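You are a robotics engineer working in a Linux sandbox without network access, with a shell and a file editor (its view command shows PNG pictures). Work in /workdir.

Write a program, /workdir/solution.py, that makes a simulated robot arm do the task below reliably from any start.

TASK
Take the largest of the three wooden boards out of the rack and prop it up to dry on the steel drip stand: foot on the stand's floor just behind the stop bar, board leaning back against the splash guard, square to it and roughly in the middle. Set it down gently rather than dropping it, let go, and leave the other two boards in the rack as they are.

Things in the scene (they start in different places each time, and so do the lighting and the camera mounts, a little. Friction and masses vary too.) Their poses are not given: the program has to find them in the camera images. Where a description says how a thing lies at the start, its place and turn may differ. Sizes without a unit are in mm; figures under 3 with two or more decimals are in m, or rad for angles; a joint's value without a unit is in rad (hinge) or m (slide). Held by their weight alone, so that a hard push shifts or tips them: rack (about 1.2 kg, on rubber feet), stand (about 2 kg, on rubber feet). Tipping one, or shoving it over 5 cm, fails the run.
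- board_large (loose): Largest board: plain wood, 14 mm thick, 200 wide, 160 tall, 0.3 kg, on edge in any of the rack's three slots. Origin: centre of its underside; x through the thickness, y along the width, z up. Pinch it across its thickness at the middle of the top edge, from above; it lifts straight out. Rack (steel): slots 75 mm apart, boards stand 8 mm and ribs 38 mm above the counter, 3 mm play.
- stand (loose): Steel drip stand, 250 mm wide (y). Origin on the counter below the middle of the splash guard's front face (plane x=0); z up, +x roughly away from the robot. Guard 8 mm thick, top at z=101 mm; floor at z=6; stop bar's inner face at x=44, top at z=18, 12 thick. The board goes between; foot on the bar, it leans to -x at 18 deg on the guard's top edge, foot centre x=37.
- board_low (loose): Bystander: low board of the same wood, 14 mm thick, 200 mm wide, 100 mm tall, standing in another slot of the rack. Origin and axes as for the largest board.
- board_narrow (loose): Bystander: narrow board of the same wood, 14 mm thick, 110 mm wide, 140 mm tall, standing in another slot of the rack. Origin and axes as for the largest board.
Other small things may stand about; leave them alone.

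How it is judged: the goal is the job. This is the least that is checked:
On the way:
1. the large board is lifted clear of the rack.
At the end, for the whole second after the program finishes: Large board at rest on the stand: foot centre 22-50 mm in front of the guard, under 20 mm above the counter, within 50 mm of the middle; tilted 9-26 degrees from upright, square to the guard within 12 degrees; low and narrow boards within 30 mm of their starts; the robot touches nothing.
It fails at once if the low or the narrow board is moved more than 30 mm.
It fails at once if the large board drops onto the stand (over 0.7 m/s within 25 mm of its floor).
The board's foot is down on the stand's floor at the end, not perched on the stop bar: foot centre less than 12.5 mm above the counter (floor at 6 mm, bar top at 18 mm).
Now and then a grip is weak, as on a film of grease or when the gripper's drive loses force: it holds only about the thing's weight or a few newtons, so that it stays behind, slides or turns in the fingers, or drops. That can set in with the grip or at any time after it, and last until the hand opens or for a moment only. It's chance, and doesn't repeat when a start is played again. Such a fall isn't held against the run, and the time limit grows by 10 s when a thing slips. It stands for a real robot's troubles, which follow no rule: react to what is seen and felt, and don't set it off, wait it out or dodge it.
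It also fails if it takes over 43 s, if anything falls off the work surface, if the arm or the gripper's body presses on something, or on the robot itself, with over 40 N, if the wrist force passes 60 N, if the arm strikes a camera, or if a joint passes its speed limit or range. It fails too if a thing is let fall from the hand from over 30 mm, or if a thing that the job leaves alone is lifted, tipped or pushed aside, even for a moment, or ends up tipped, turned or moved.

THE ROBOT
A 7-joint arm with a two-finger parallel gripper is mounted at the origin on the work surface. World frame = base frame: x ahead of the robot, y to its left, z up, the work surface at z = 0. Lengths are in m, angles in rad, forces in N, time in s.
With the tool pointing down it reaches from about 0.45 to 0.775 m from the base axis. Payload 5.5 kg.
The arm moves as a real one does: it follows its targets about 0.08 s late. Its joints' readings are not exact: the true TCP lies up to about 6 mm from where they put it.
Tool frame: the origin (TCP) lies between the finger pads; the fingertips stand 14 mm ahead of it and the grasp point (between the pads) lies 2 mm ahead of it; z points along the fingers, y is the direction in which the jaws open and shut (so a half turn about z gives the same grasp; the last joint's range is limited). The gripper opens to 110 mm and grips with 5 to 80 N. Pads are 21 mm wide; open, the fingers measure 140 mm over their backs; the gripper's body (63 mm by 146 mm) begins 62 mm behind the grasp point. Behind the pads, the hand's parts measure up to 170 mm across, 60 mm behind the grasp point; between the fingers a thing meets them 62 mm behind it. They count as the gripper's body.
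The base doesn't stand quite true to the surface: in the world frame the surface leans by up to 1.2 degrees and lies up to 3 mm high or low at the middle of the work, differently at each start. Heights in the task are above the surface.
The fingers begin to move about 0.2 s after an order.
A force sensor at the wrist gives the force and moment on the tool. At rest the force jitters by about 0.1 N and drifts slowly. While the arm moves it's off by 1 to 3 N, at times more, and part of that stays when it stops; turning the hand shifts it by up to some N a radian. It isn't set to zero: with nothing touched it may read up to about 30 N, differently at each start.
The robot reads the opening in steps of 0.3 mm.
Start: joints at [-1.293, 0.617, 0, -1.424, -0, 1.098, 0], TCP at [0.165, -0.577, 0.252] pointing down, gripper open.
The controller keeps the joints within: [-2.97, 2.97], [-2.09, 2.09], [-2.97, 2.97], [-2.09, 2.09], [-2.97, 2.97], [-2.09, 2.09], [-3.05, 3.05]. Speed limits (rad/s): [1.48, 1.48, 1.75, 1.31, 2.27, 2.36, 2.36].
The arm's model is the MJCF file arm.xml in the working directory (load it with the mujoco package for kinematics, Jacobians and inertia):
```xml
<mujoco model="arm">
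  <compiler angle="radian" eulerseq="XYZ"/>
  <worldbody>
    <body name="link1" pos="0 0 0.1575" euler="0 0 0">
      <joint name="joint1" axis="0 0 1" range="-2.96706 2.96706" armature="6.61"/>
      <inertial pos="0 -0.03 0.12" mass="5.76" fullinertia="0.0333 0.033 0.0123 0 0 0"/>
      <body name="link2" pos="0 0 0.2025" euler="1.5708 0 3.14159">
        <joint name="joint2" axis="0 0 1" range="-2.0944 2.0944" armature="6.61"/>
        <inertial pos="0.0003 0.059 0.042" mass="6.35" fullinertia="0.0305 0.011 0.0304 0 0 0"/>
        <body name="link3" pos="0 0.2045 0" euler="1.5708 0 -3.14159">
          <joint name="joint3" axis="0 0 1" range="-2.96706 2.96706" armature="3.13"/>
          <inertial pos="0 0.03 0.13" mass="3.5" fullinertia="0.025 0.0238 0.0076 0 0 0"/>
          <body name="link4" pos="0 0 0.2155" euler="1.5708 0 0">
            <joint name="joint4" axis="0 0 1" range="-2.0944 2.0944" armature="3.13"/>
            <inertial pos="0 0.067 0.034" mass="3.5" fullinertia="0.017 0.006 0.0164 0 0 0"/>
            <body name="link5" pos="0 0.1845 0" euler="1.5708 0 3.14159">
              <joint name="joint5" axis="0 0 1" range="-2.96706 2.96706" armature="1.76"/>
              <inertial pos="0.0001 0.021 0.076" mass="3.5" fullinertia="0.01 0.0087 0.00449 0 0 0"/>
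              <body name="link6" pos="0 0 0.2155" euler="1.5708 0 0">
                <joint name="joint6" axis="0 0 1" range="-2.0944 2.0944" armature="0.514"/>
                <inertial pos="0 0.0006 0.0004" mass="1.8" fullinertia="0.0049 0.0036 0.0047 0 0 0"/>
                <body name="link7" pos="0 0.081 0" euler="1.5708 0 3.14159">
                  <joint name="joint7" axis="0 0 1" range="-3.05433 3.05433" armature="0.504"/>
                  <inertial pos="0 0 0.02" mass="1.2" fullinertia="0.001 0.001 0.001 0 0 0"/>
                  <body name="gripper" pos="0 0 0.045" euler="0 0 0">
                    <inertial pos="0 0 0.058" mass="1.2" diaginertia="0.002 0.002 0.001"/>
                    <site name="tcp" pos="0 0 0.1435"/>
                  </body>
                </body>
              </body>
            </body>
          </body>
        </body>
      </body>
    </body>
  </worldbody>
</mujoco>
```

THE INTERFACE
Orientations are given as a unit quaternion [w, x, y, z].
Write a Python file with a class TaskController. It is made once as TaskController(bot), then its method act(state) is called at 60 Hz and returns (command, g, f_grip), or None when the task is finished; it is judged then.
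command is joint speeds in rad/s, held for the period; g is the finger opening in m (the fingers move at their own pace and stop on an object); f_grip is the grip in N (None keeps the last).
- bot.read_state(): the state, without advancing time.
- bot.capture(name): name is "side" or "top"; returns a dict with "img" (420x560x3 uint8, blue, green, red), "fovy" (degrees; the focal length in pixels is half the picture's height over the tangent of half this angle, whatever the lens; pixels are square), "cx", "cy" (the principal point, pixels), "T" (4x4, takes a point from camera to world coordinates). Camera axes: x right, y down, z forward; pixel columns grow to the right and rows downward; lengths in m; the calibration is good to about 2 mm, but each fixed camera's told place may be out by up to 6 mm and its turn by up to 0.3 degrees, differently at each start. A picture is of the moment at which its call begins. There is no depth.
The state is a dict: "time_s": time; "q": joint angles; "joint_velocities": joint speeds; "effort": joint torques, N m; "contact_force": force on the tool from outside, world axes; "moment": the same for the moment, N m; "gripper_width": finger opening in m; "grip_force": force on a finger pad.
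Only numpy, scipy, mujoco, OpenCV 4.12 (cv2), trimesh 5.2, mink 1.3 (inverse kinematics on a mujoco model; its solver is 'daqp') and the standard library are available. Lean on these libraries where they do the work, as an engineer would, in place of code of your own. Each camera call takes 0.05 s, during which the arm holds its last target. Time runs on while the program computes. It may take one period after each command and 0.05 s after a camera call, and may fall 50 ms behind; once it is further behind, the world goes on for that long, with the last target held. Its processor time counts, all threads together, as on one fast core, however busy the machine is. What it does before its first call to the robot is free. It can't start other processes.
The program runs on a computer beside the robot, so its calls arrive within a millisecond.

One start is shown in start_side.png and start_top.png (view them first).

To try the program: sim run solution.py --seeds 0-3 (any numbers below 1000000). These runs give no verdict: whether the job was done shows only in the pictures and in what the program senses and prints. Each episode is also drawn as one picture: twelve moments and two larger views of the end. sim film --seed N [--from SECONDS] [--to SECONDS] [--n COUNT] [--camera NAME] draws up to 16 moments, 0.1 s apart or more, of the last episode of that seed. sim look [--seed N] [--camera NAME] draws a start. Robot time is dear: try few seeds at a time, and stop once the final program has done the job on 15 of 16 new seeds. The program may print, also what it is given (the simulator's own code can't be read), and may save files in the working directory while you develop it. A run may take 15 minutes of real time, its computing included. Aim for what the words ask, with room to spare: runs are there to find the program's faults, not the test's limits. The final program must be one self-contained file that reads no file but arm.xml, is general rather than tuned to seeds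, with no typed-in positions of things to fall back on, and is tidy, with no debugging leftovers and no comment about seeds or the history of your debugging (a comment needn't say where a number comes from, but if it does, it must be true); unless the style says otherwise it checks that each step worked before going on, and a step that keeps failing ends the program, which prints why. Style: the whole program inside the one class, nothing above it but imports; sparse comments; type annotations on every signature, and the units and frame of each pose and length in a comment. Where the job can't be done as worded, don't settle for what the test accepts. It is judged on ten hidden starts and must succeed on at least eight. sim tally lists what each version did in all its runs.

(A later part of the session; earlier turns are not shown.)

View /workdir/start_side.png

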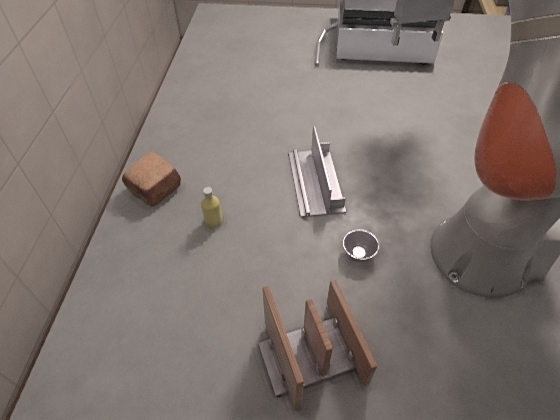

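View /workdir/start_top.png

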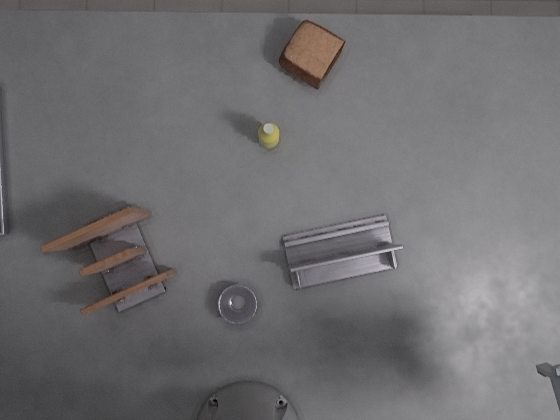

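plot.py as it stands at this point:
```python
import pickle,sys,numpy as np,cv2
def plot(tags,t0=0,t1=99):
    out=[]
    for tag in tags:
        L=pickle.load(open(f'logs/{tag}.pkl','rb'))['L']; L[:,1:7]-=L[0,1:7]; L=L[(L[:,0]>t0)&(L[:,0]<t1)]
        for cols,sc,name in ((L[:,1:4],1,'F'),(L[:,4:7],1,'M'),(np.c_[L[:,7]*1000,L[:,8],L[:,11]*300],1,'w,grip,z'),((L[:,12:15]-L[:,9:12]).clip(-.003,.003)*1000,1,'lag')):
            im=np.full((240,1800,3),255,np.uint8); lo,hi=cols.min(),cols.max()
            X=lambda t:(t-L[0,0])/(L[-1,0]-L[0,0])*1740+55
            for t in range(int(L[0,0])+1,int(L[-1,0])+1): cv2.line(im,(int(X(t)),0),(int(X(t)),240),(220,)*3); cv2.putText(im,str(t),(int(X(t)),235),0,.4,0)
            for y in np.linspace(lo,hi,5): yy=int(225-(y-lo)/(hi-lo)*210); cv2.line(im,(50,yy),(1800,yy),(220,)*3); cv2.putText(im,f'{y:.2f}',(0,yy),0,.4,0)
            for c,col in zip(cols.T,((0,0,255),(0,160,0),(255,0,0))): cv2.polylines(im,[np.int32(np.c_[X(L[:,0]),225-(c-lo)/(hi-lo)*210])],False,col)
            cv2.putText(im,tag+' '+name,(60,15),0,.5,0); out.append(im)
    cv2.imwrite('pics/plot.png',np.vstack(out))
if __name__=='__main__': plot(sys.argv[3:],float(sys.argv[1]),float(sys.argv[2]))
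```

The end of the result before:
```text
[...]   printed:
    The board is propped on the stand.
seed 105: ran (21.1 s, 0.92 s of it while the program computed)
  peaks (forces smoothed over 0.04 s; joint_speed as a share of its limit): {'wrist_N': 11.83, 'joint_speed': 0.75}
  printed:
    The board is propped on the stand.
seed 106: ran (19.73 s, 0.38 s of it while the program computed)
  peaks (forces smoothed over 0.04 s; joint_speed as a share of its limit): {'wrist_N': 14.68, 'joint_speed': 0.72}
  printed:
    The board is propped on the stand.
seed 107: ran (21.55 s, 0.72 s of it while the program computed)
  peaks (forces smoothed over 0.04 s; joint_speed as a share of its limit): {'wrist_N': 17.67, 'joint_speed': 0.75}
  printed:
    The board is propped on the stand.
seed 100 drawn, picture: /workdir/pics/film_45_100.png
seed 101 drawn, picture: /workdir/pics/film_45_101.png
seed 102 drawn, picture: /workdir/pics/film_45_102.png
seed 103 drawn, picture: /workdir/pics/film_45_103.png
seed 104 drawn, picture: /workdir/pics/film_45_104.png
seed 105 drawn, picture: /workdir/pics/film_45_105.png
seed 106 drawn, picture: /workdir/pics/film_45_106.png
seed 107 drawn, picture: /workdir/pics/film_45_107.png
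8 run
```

```bash
cd /workdir; t=$(basename $(ls -t logs/*.pkl | head -1) .pkl); python plot.py 9.5 13 $t; cat > ends.py <<'E'
import sys,glob,cv2,numpy as np,os
ims=[]
for s in range(int(sys.argv[1]),int(sys.argv[2])+1):
    im=cv2.imread(max(glob.glob(f'pics/film_*_{s}.png'),key=os.path.getmtime))[675:].copy(); cv2.putText(im,str(s),(100,30),0,1,(0,255,0),2)
    ims.append(np.hstack([im[:,40:560],im[:,700:1120]]))
cv2.imwrite('pics/ends.png',np.vstack([np.hstack(ims[i:i+2]) for i in range(0,len(ims),2)]))
E
python ends.py 100 107
```

View /workdir/pics/plot.png

View /workdir/pics/ends.png

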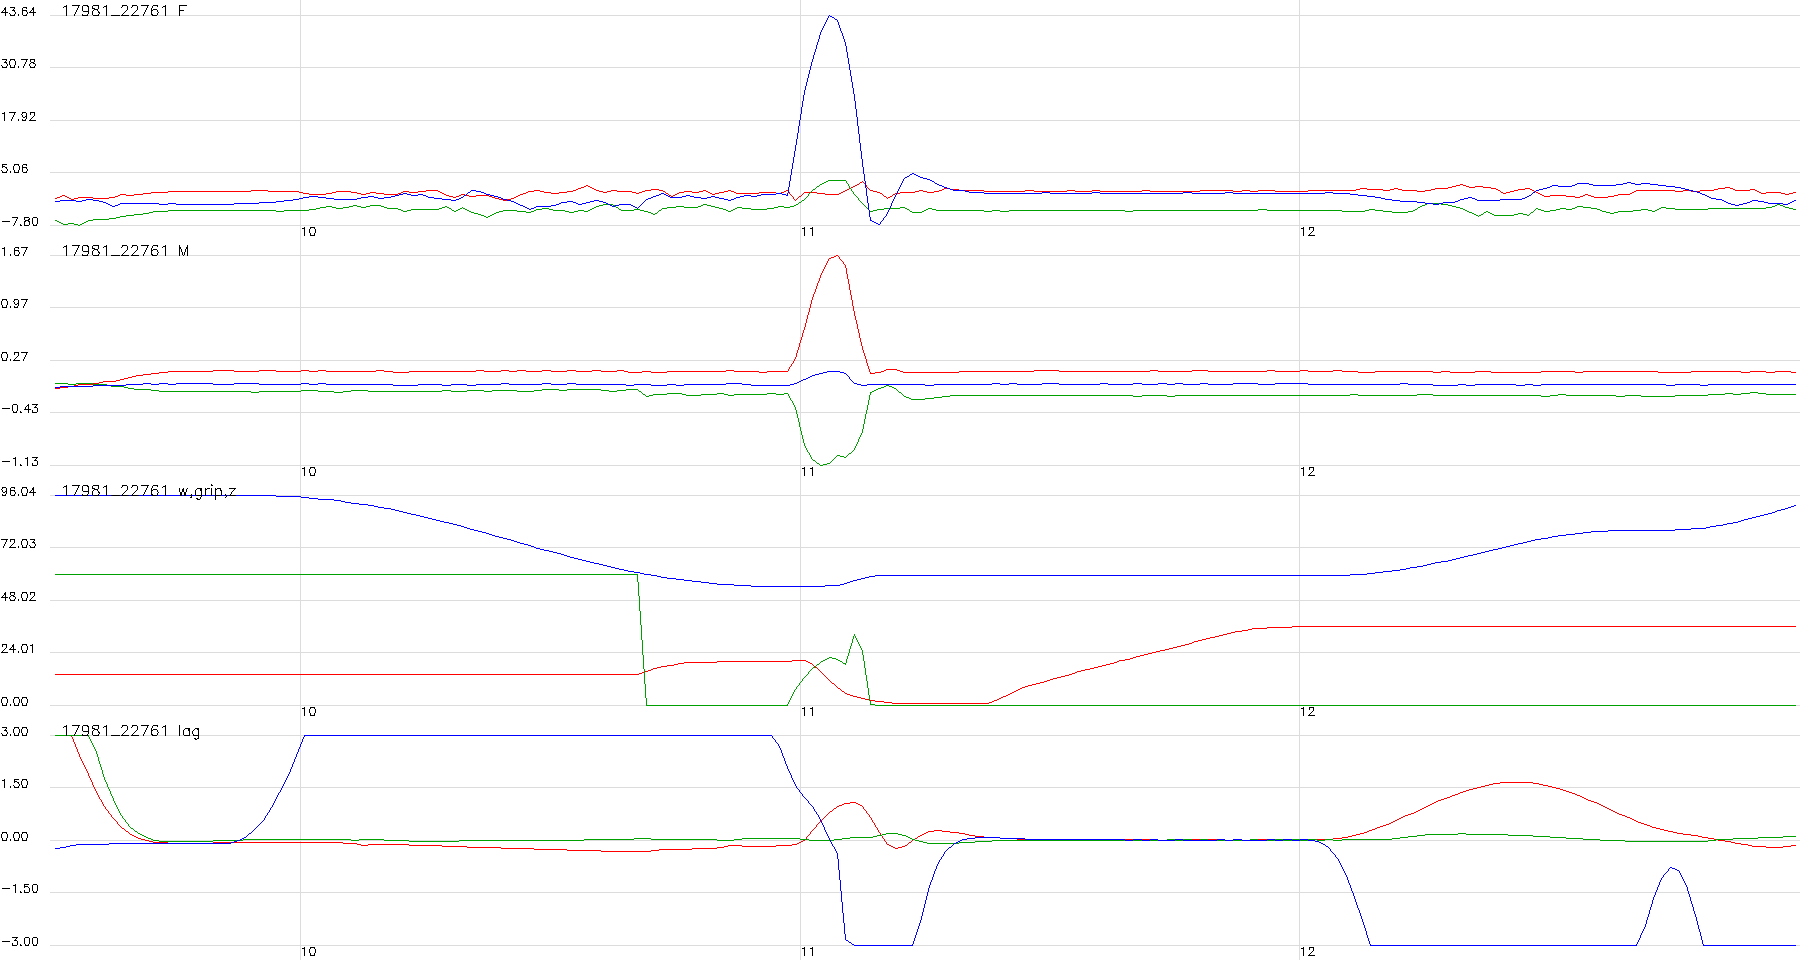

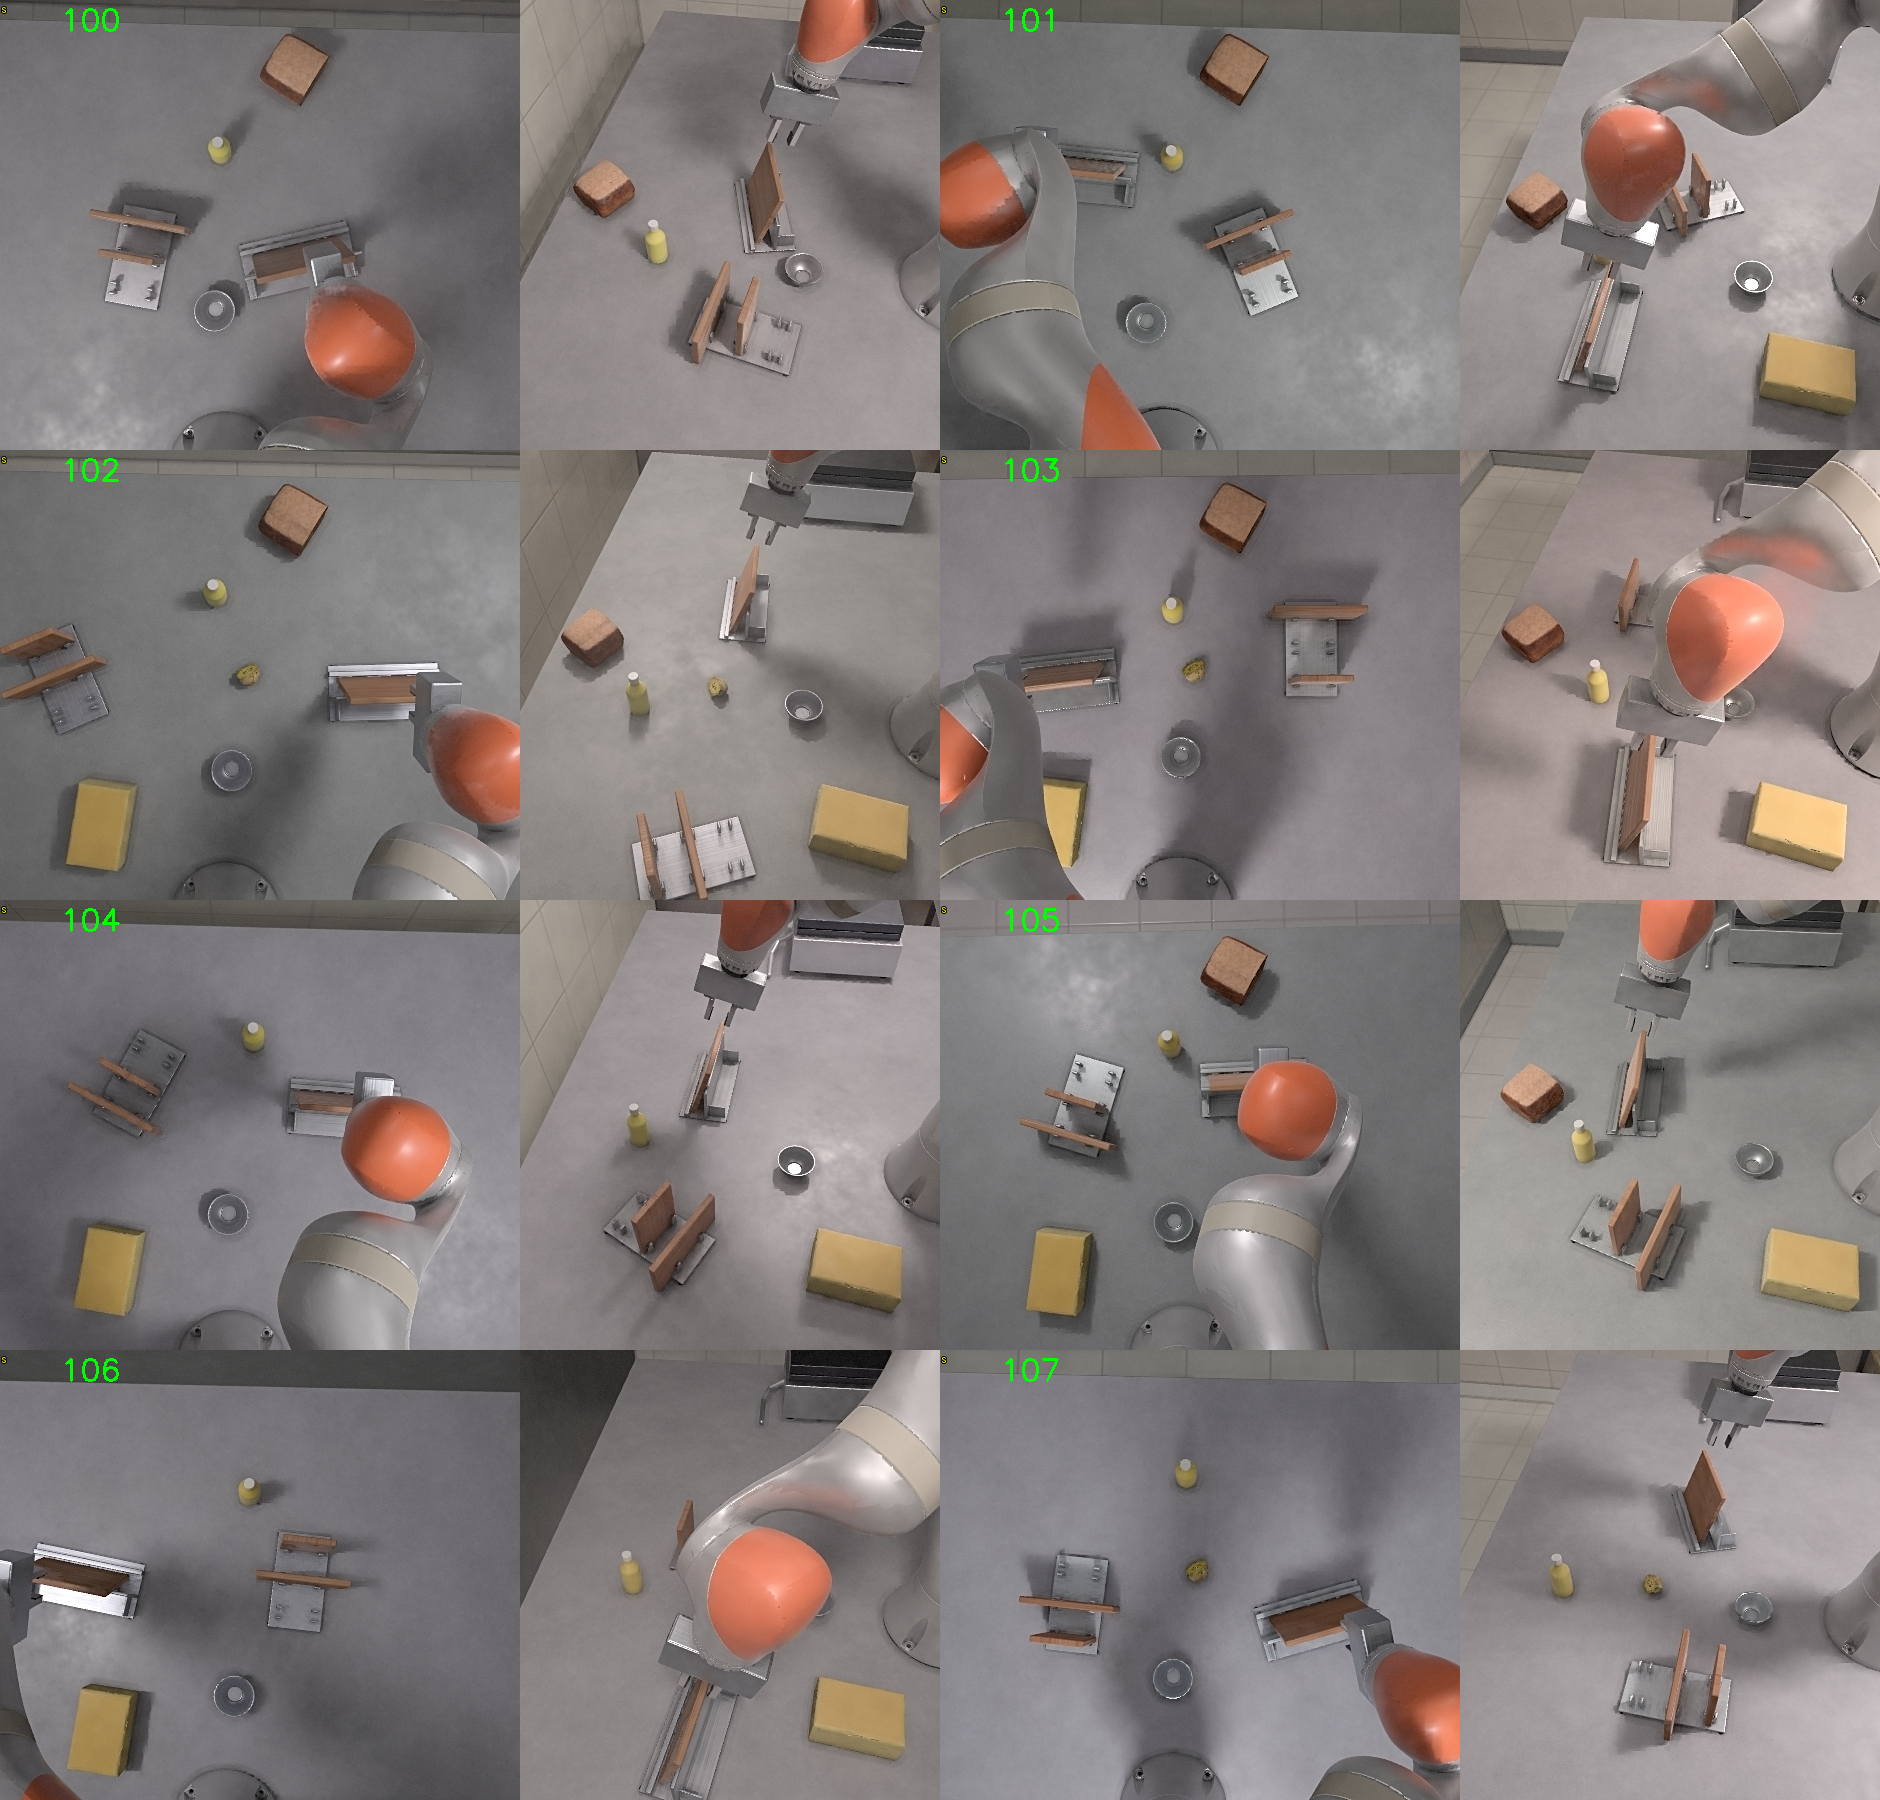

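```bash
cd /workdir; sim run solution.py --seeds 108-115 | grep -v drawn; python ends.py 108 115; sim tally
```

View /workdir/pics/ends.png

```text
seed 108: ran (21.77 s, 0.72 s of it while the program computed)
  peaks (forces smoothed over 0.04 s; joint_speed as a share of its limit): {'wrist_N': 14.58, 'joint_speed': 0.75}
  printed:
    The board is propped on the stand.
seed 109: ran (21.18 s, 0.75 s of it while the program computed)
  peaks (forces smoothed over 0.04 s; joint_speed as a share of its limit): {'wrist_N': 14.14, 'joint_speed': 0.71}
  printed:
    The board is propped on the stand.
seed 110: ran (19.51 s, 0.56 s of it while the program computed)
  peaks (forces smoothed over 0.04 s; joint_speed as a share of its limit): {'wrist_N': 14.27, 'joint_speed': 0.72}
  printed:
    The board is propped on the stand.
seed 111: ran (20.73 s, 0.7 s of it while the program computed)
  peaks (forces smoothed over 0.04 s; joint_speed as a share of its limit): {'wrist_N': 10.54, 'joint_speed': 0.74}
  printed:
    The board is propped on the stand.
seed 112: ran (21.42 s, 0.58 s of it while the program computed)
  peaks (forces smoothed over 0.04 s; joint_speed as a share of its limit): {'wrist_N': 11.01, 'joint_speed': 0.75}
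  printed:
    The board is propped on the stand.
seed 113: ran (20.65 s, 0.6 s of it while the program computed)
  peaks (forces smoothed over 0.04 s; joint_speed as a share of its limit): {'wrist_N': 13.96, 'joint_speed': 0.74}
  printed:
    The board is propped on the stand.
seed 114: ran (20.99 s, 0.69 s of it while the program computed)
  peaks (forces smoothed over 0.04 s; joint_speed as a share of its limit): {'wrist_N': 8.87, 'joint_speed': 0.68}
  printed:
    The board is propped on the stand.
seed 115: ran (21.08 s, 0.58 s of it while the program computed)
  peaks (forces smoothed over 0.04 s; joint_speed as a share of its limit): {'wrist_N': 9.34, 'joint_speed': 0.73}
  printed:
    The board is propped on the stand.
8 run
versions 1-1: 12 runs
version 2, dev.py: 2 runs, on seeds 0-1; peak wrist force 25 N, highest fall 0 mm, largest shift of a thing to be left alone 0 mm
version 3, dev.py: 4 runs, on seeds 2-5; peak wrist force 13 N, highest fall 4 mm, largest shift of a thing to be left alone 0 mm
version 4, dev.py: 6 runs, on seeds 3,6-10; peak wrist force 20 N, highest fall 10 mm, largest shift of a thing to be left alone 0 mm
version 5, dev.py: 6 runs, on seeds 7-9,11-13; peak wrist force 16 N, highest fall 0 mm, largest shift of a thing to be left alone 0 mm
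version 6, dev.py: 1 runs, on seeds 8; peak wrist force 15 N, highest fall 0 mm, largest shift of a thing to be left alone 0 mm
version 7, injC.py: 1 runs, on seeds 16; peak wrist force 15 N, highest fall 6 mm, largest shift of a thing to be left alone 0 mm
version 8, injA.py: 1 runs, on seeds 14; peak wrist force 8 N, highest fall 19 mm, largest shift of a thing to be left alone 0 mm
version 9, injB.py: 1 runs, on seeds 15; peak wrist force 25 N, highest fall 42 mm, largest shift of a thing to be left alone 0 mm
version 10, injW.py: 1 runs, on seeds 18; peak wrist force 8 N, highest fall 0 mm, largest shift of a thing to be left alone 0 mm
version 11, injB.py: 1 runs, on seeds 17; peak wrist force 36 N, highest fall 62 mm, largest shift of a thing to be left alone 0 mm
version 12, injB.py: 1 runs, on seeds 17; peak wrist force 37 N, highest fall 53 mm, largest shift of a thing to be left alone 0 mm
version 13, solution.py as it stands: 16 runs, on seeds 100-115; peak wrist force 19 N, highest fall 0 mm, largest shift of a thing to be left alone 0 mm
```

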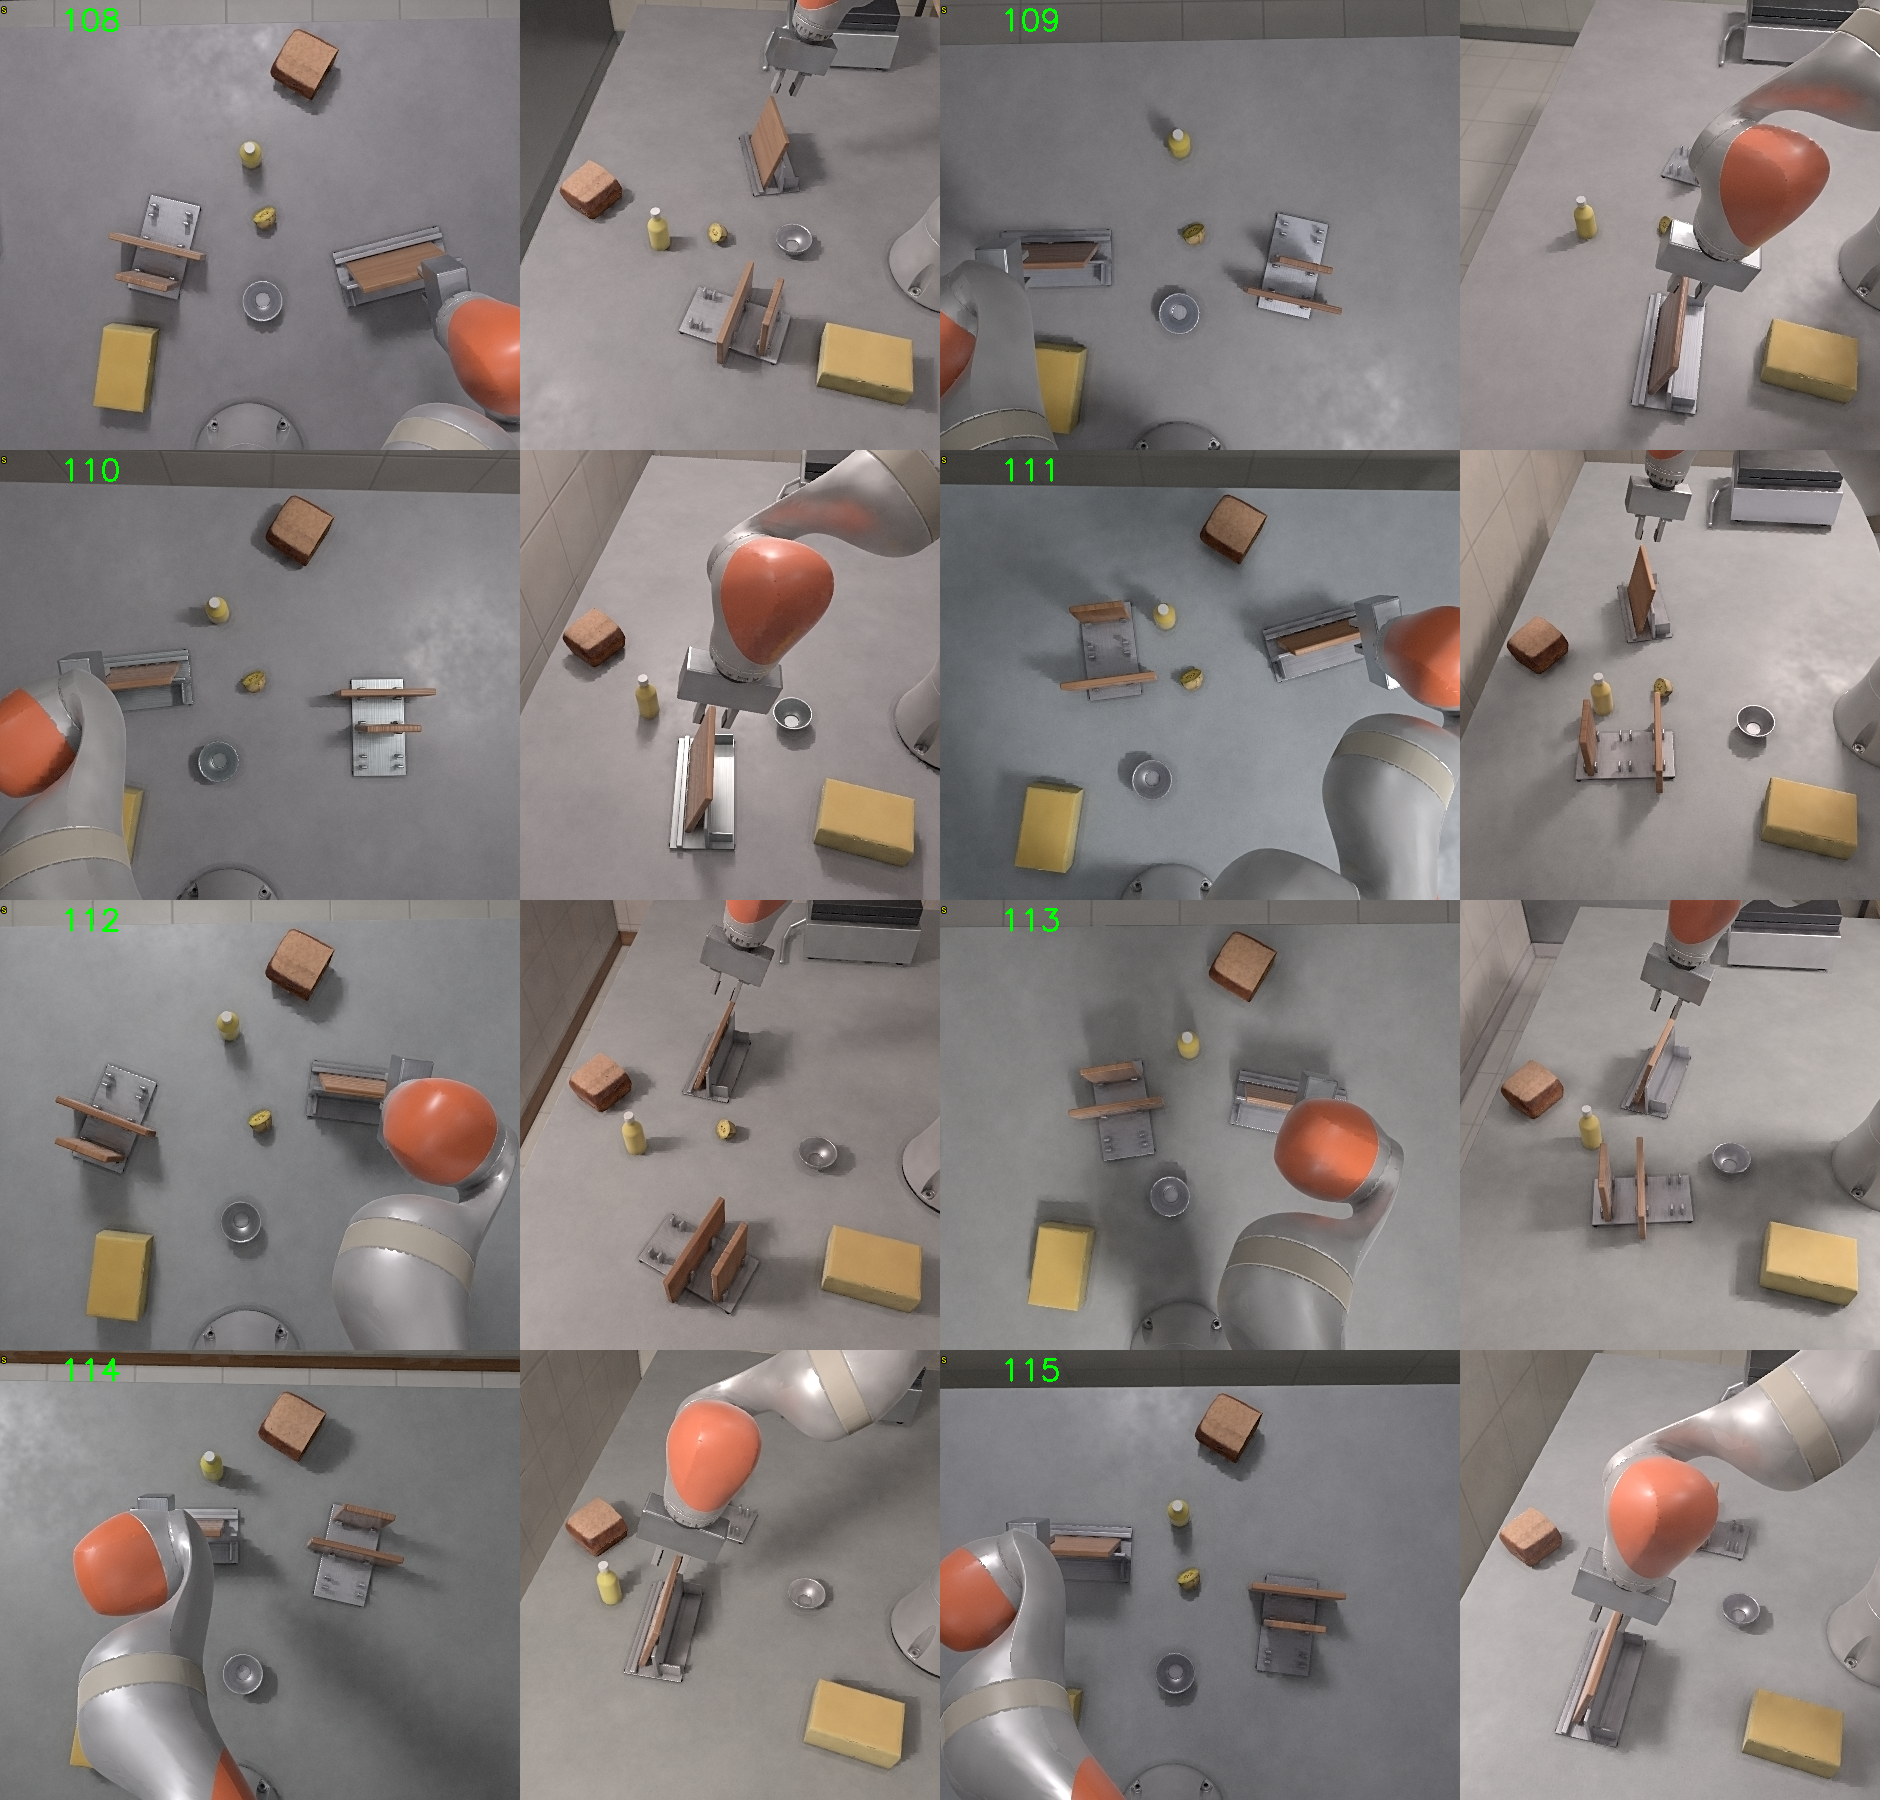

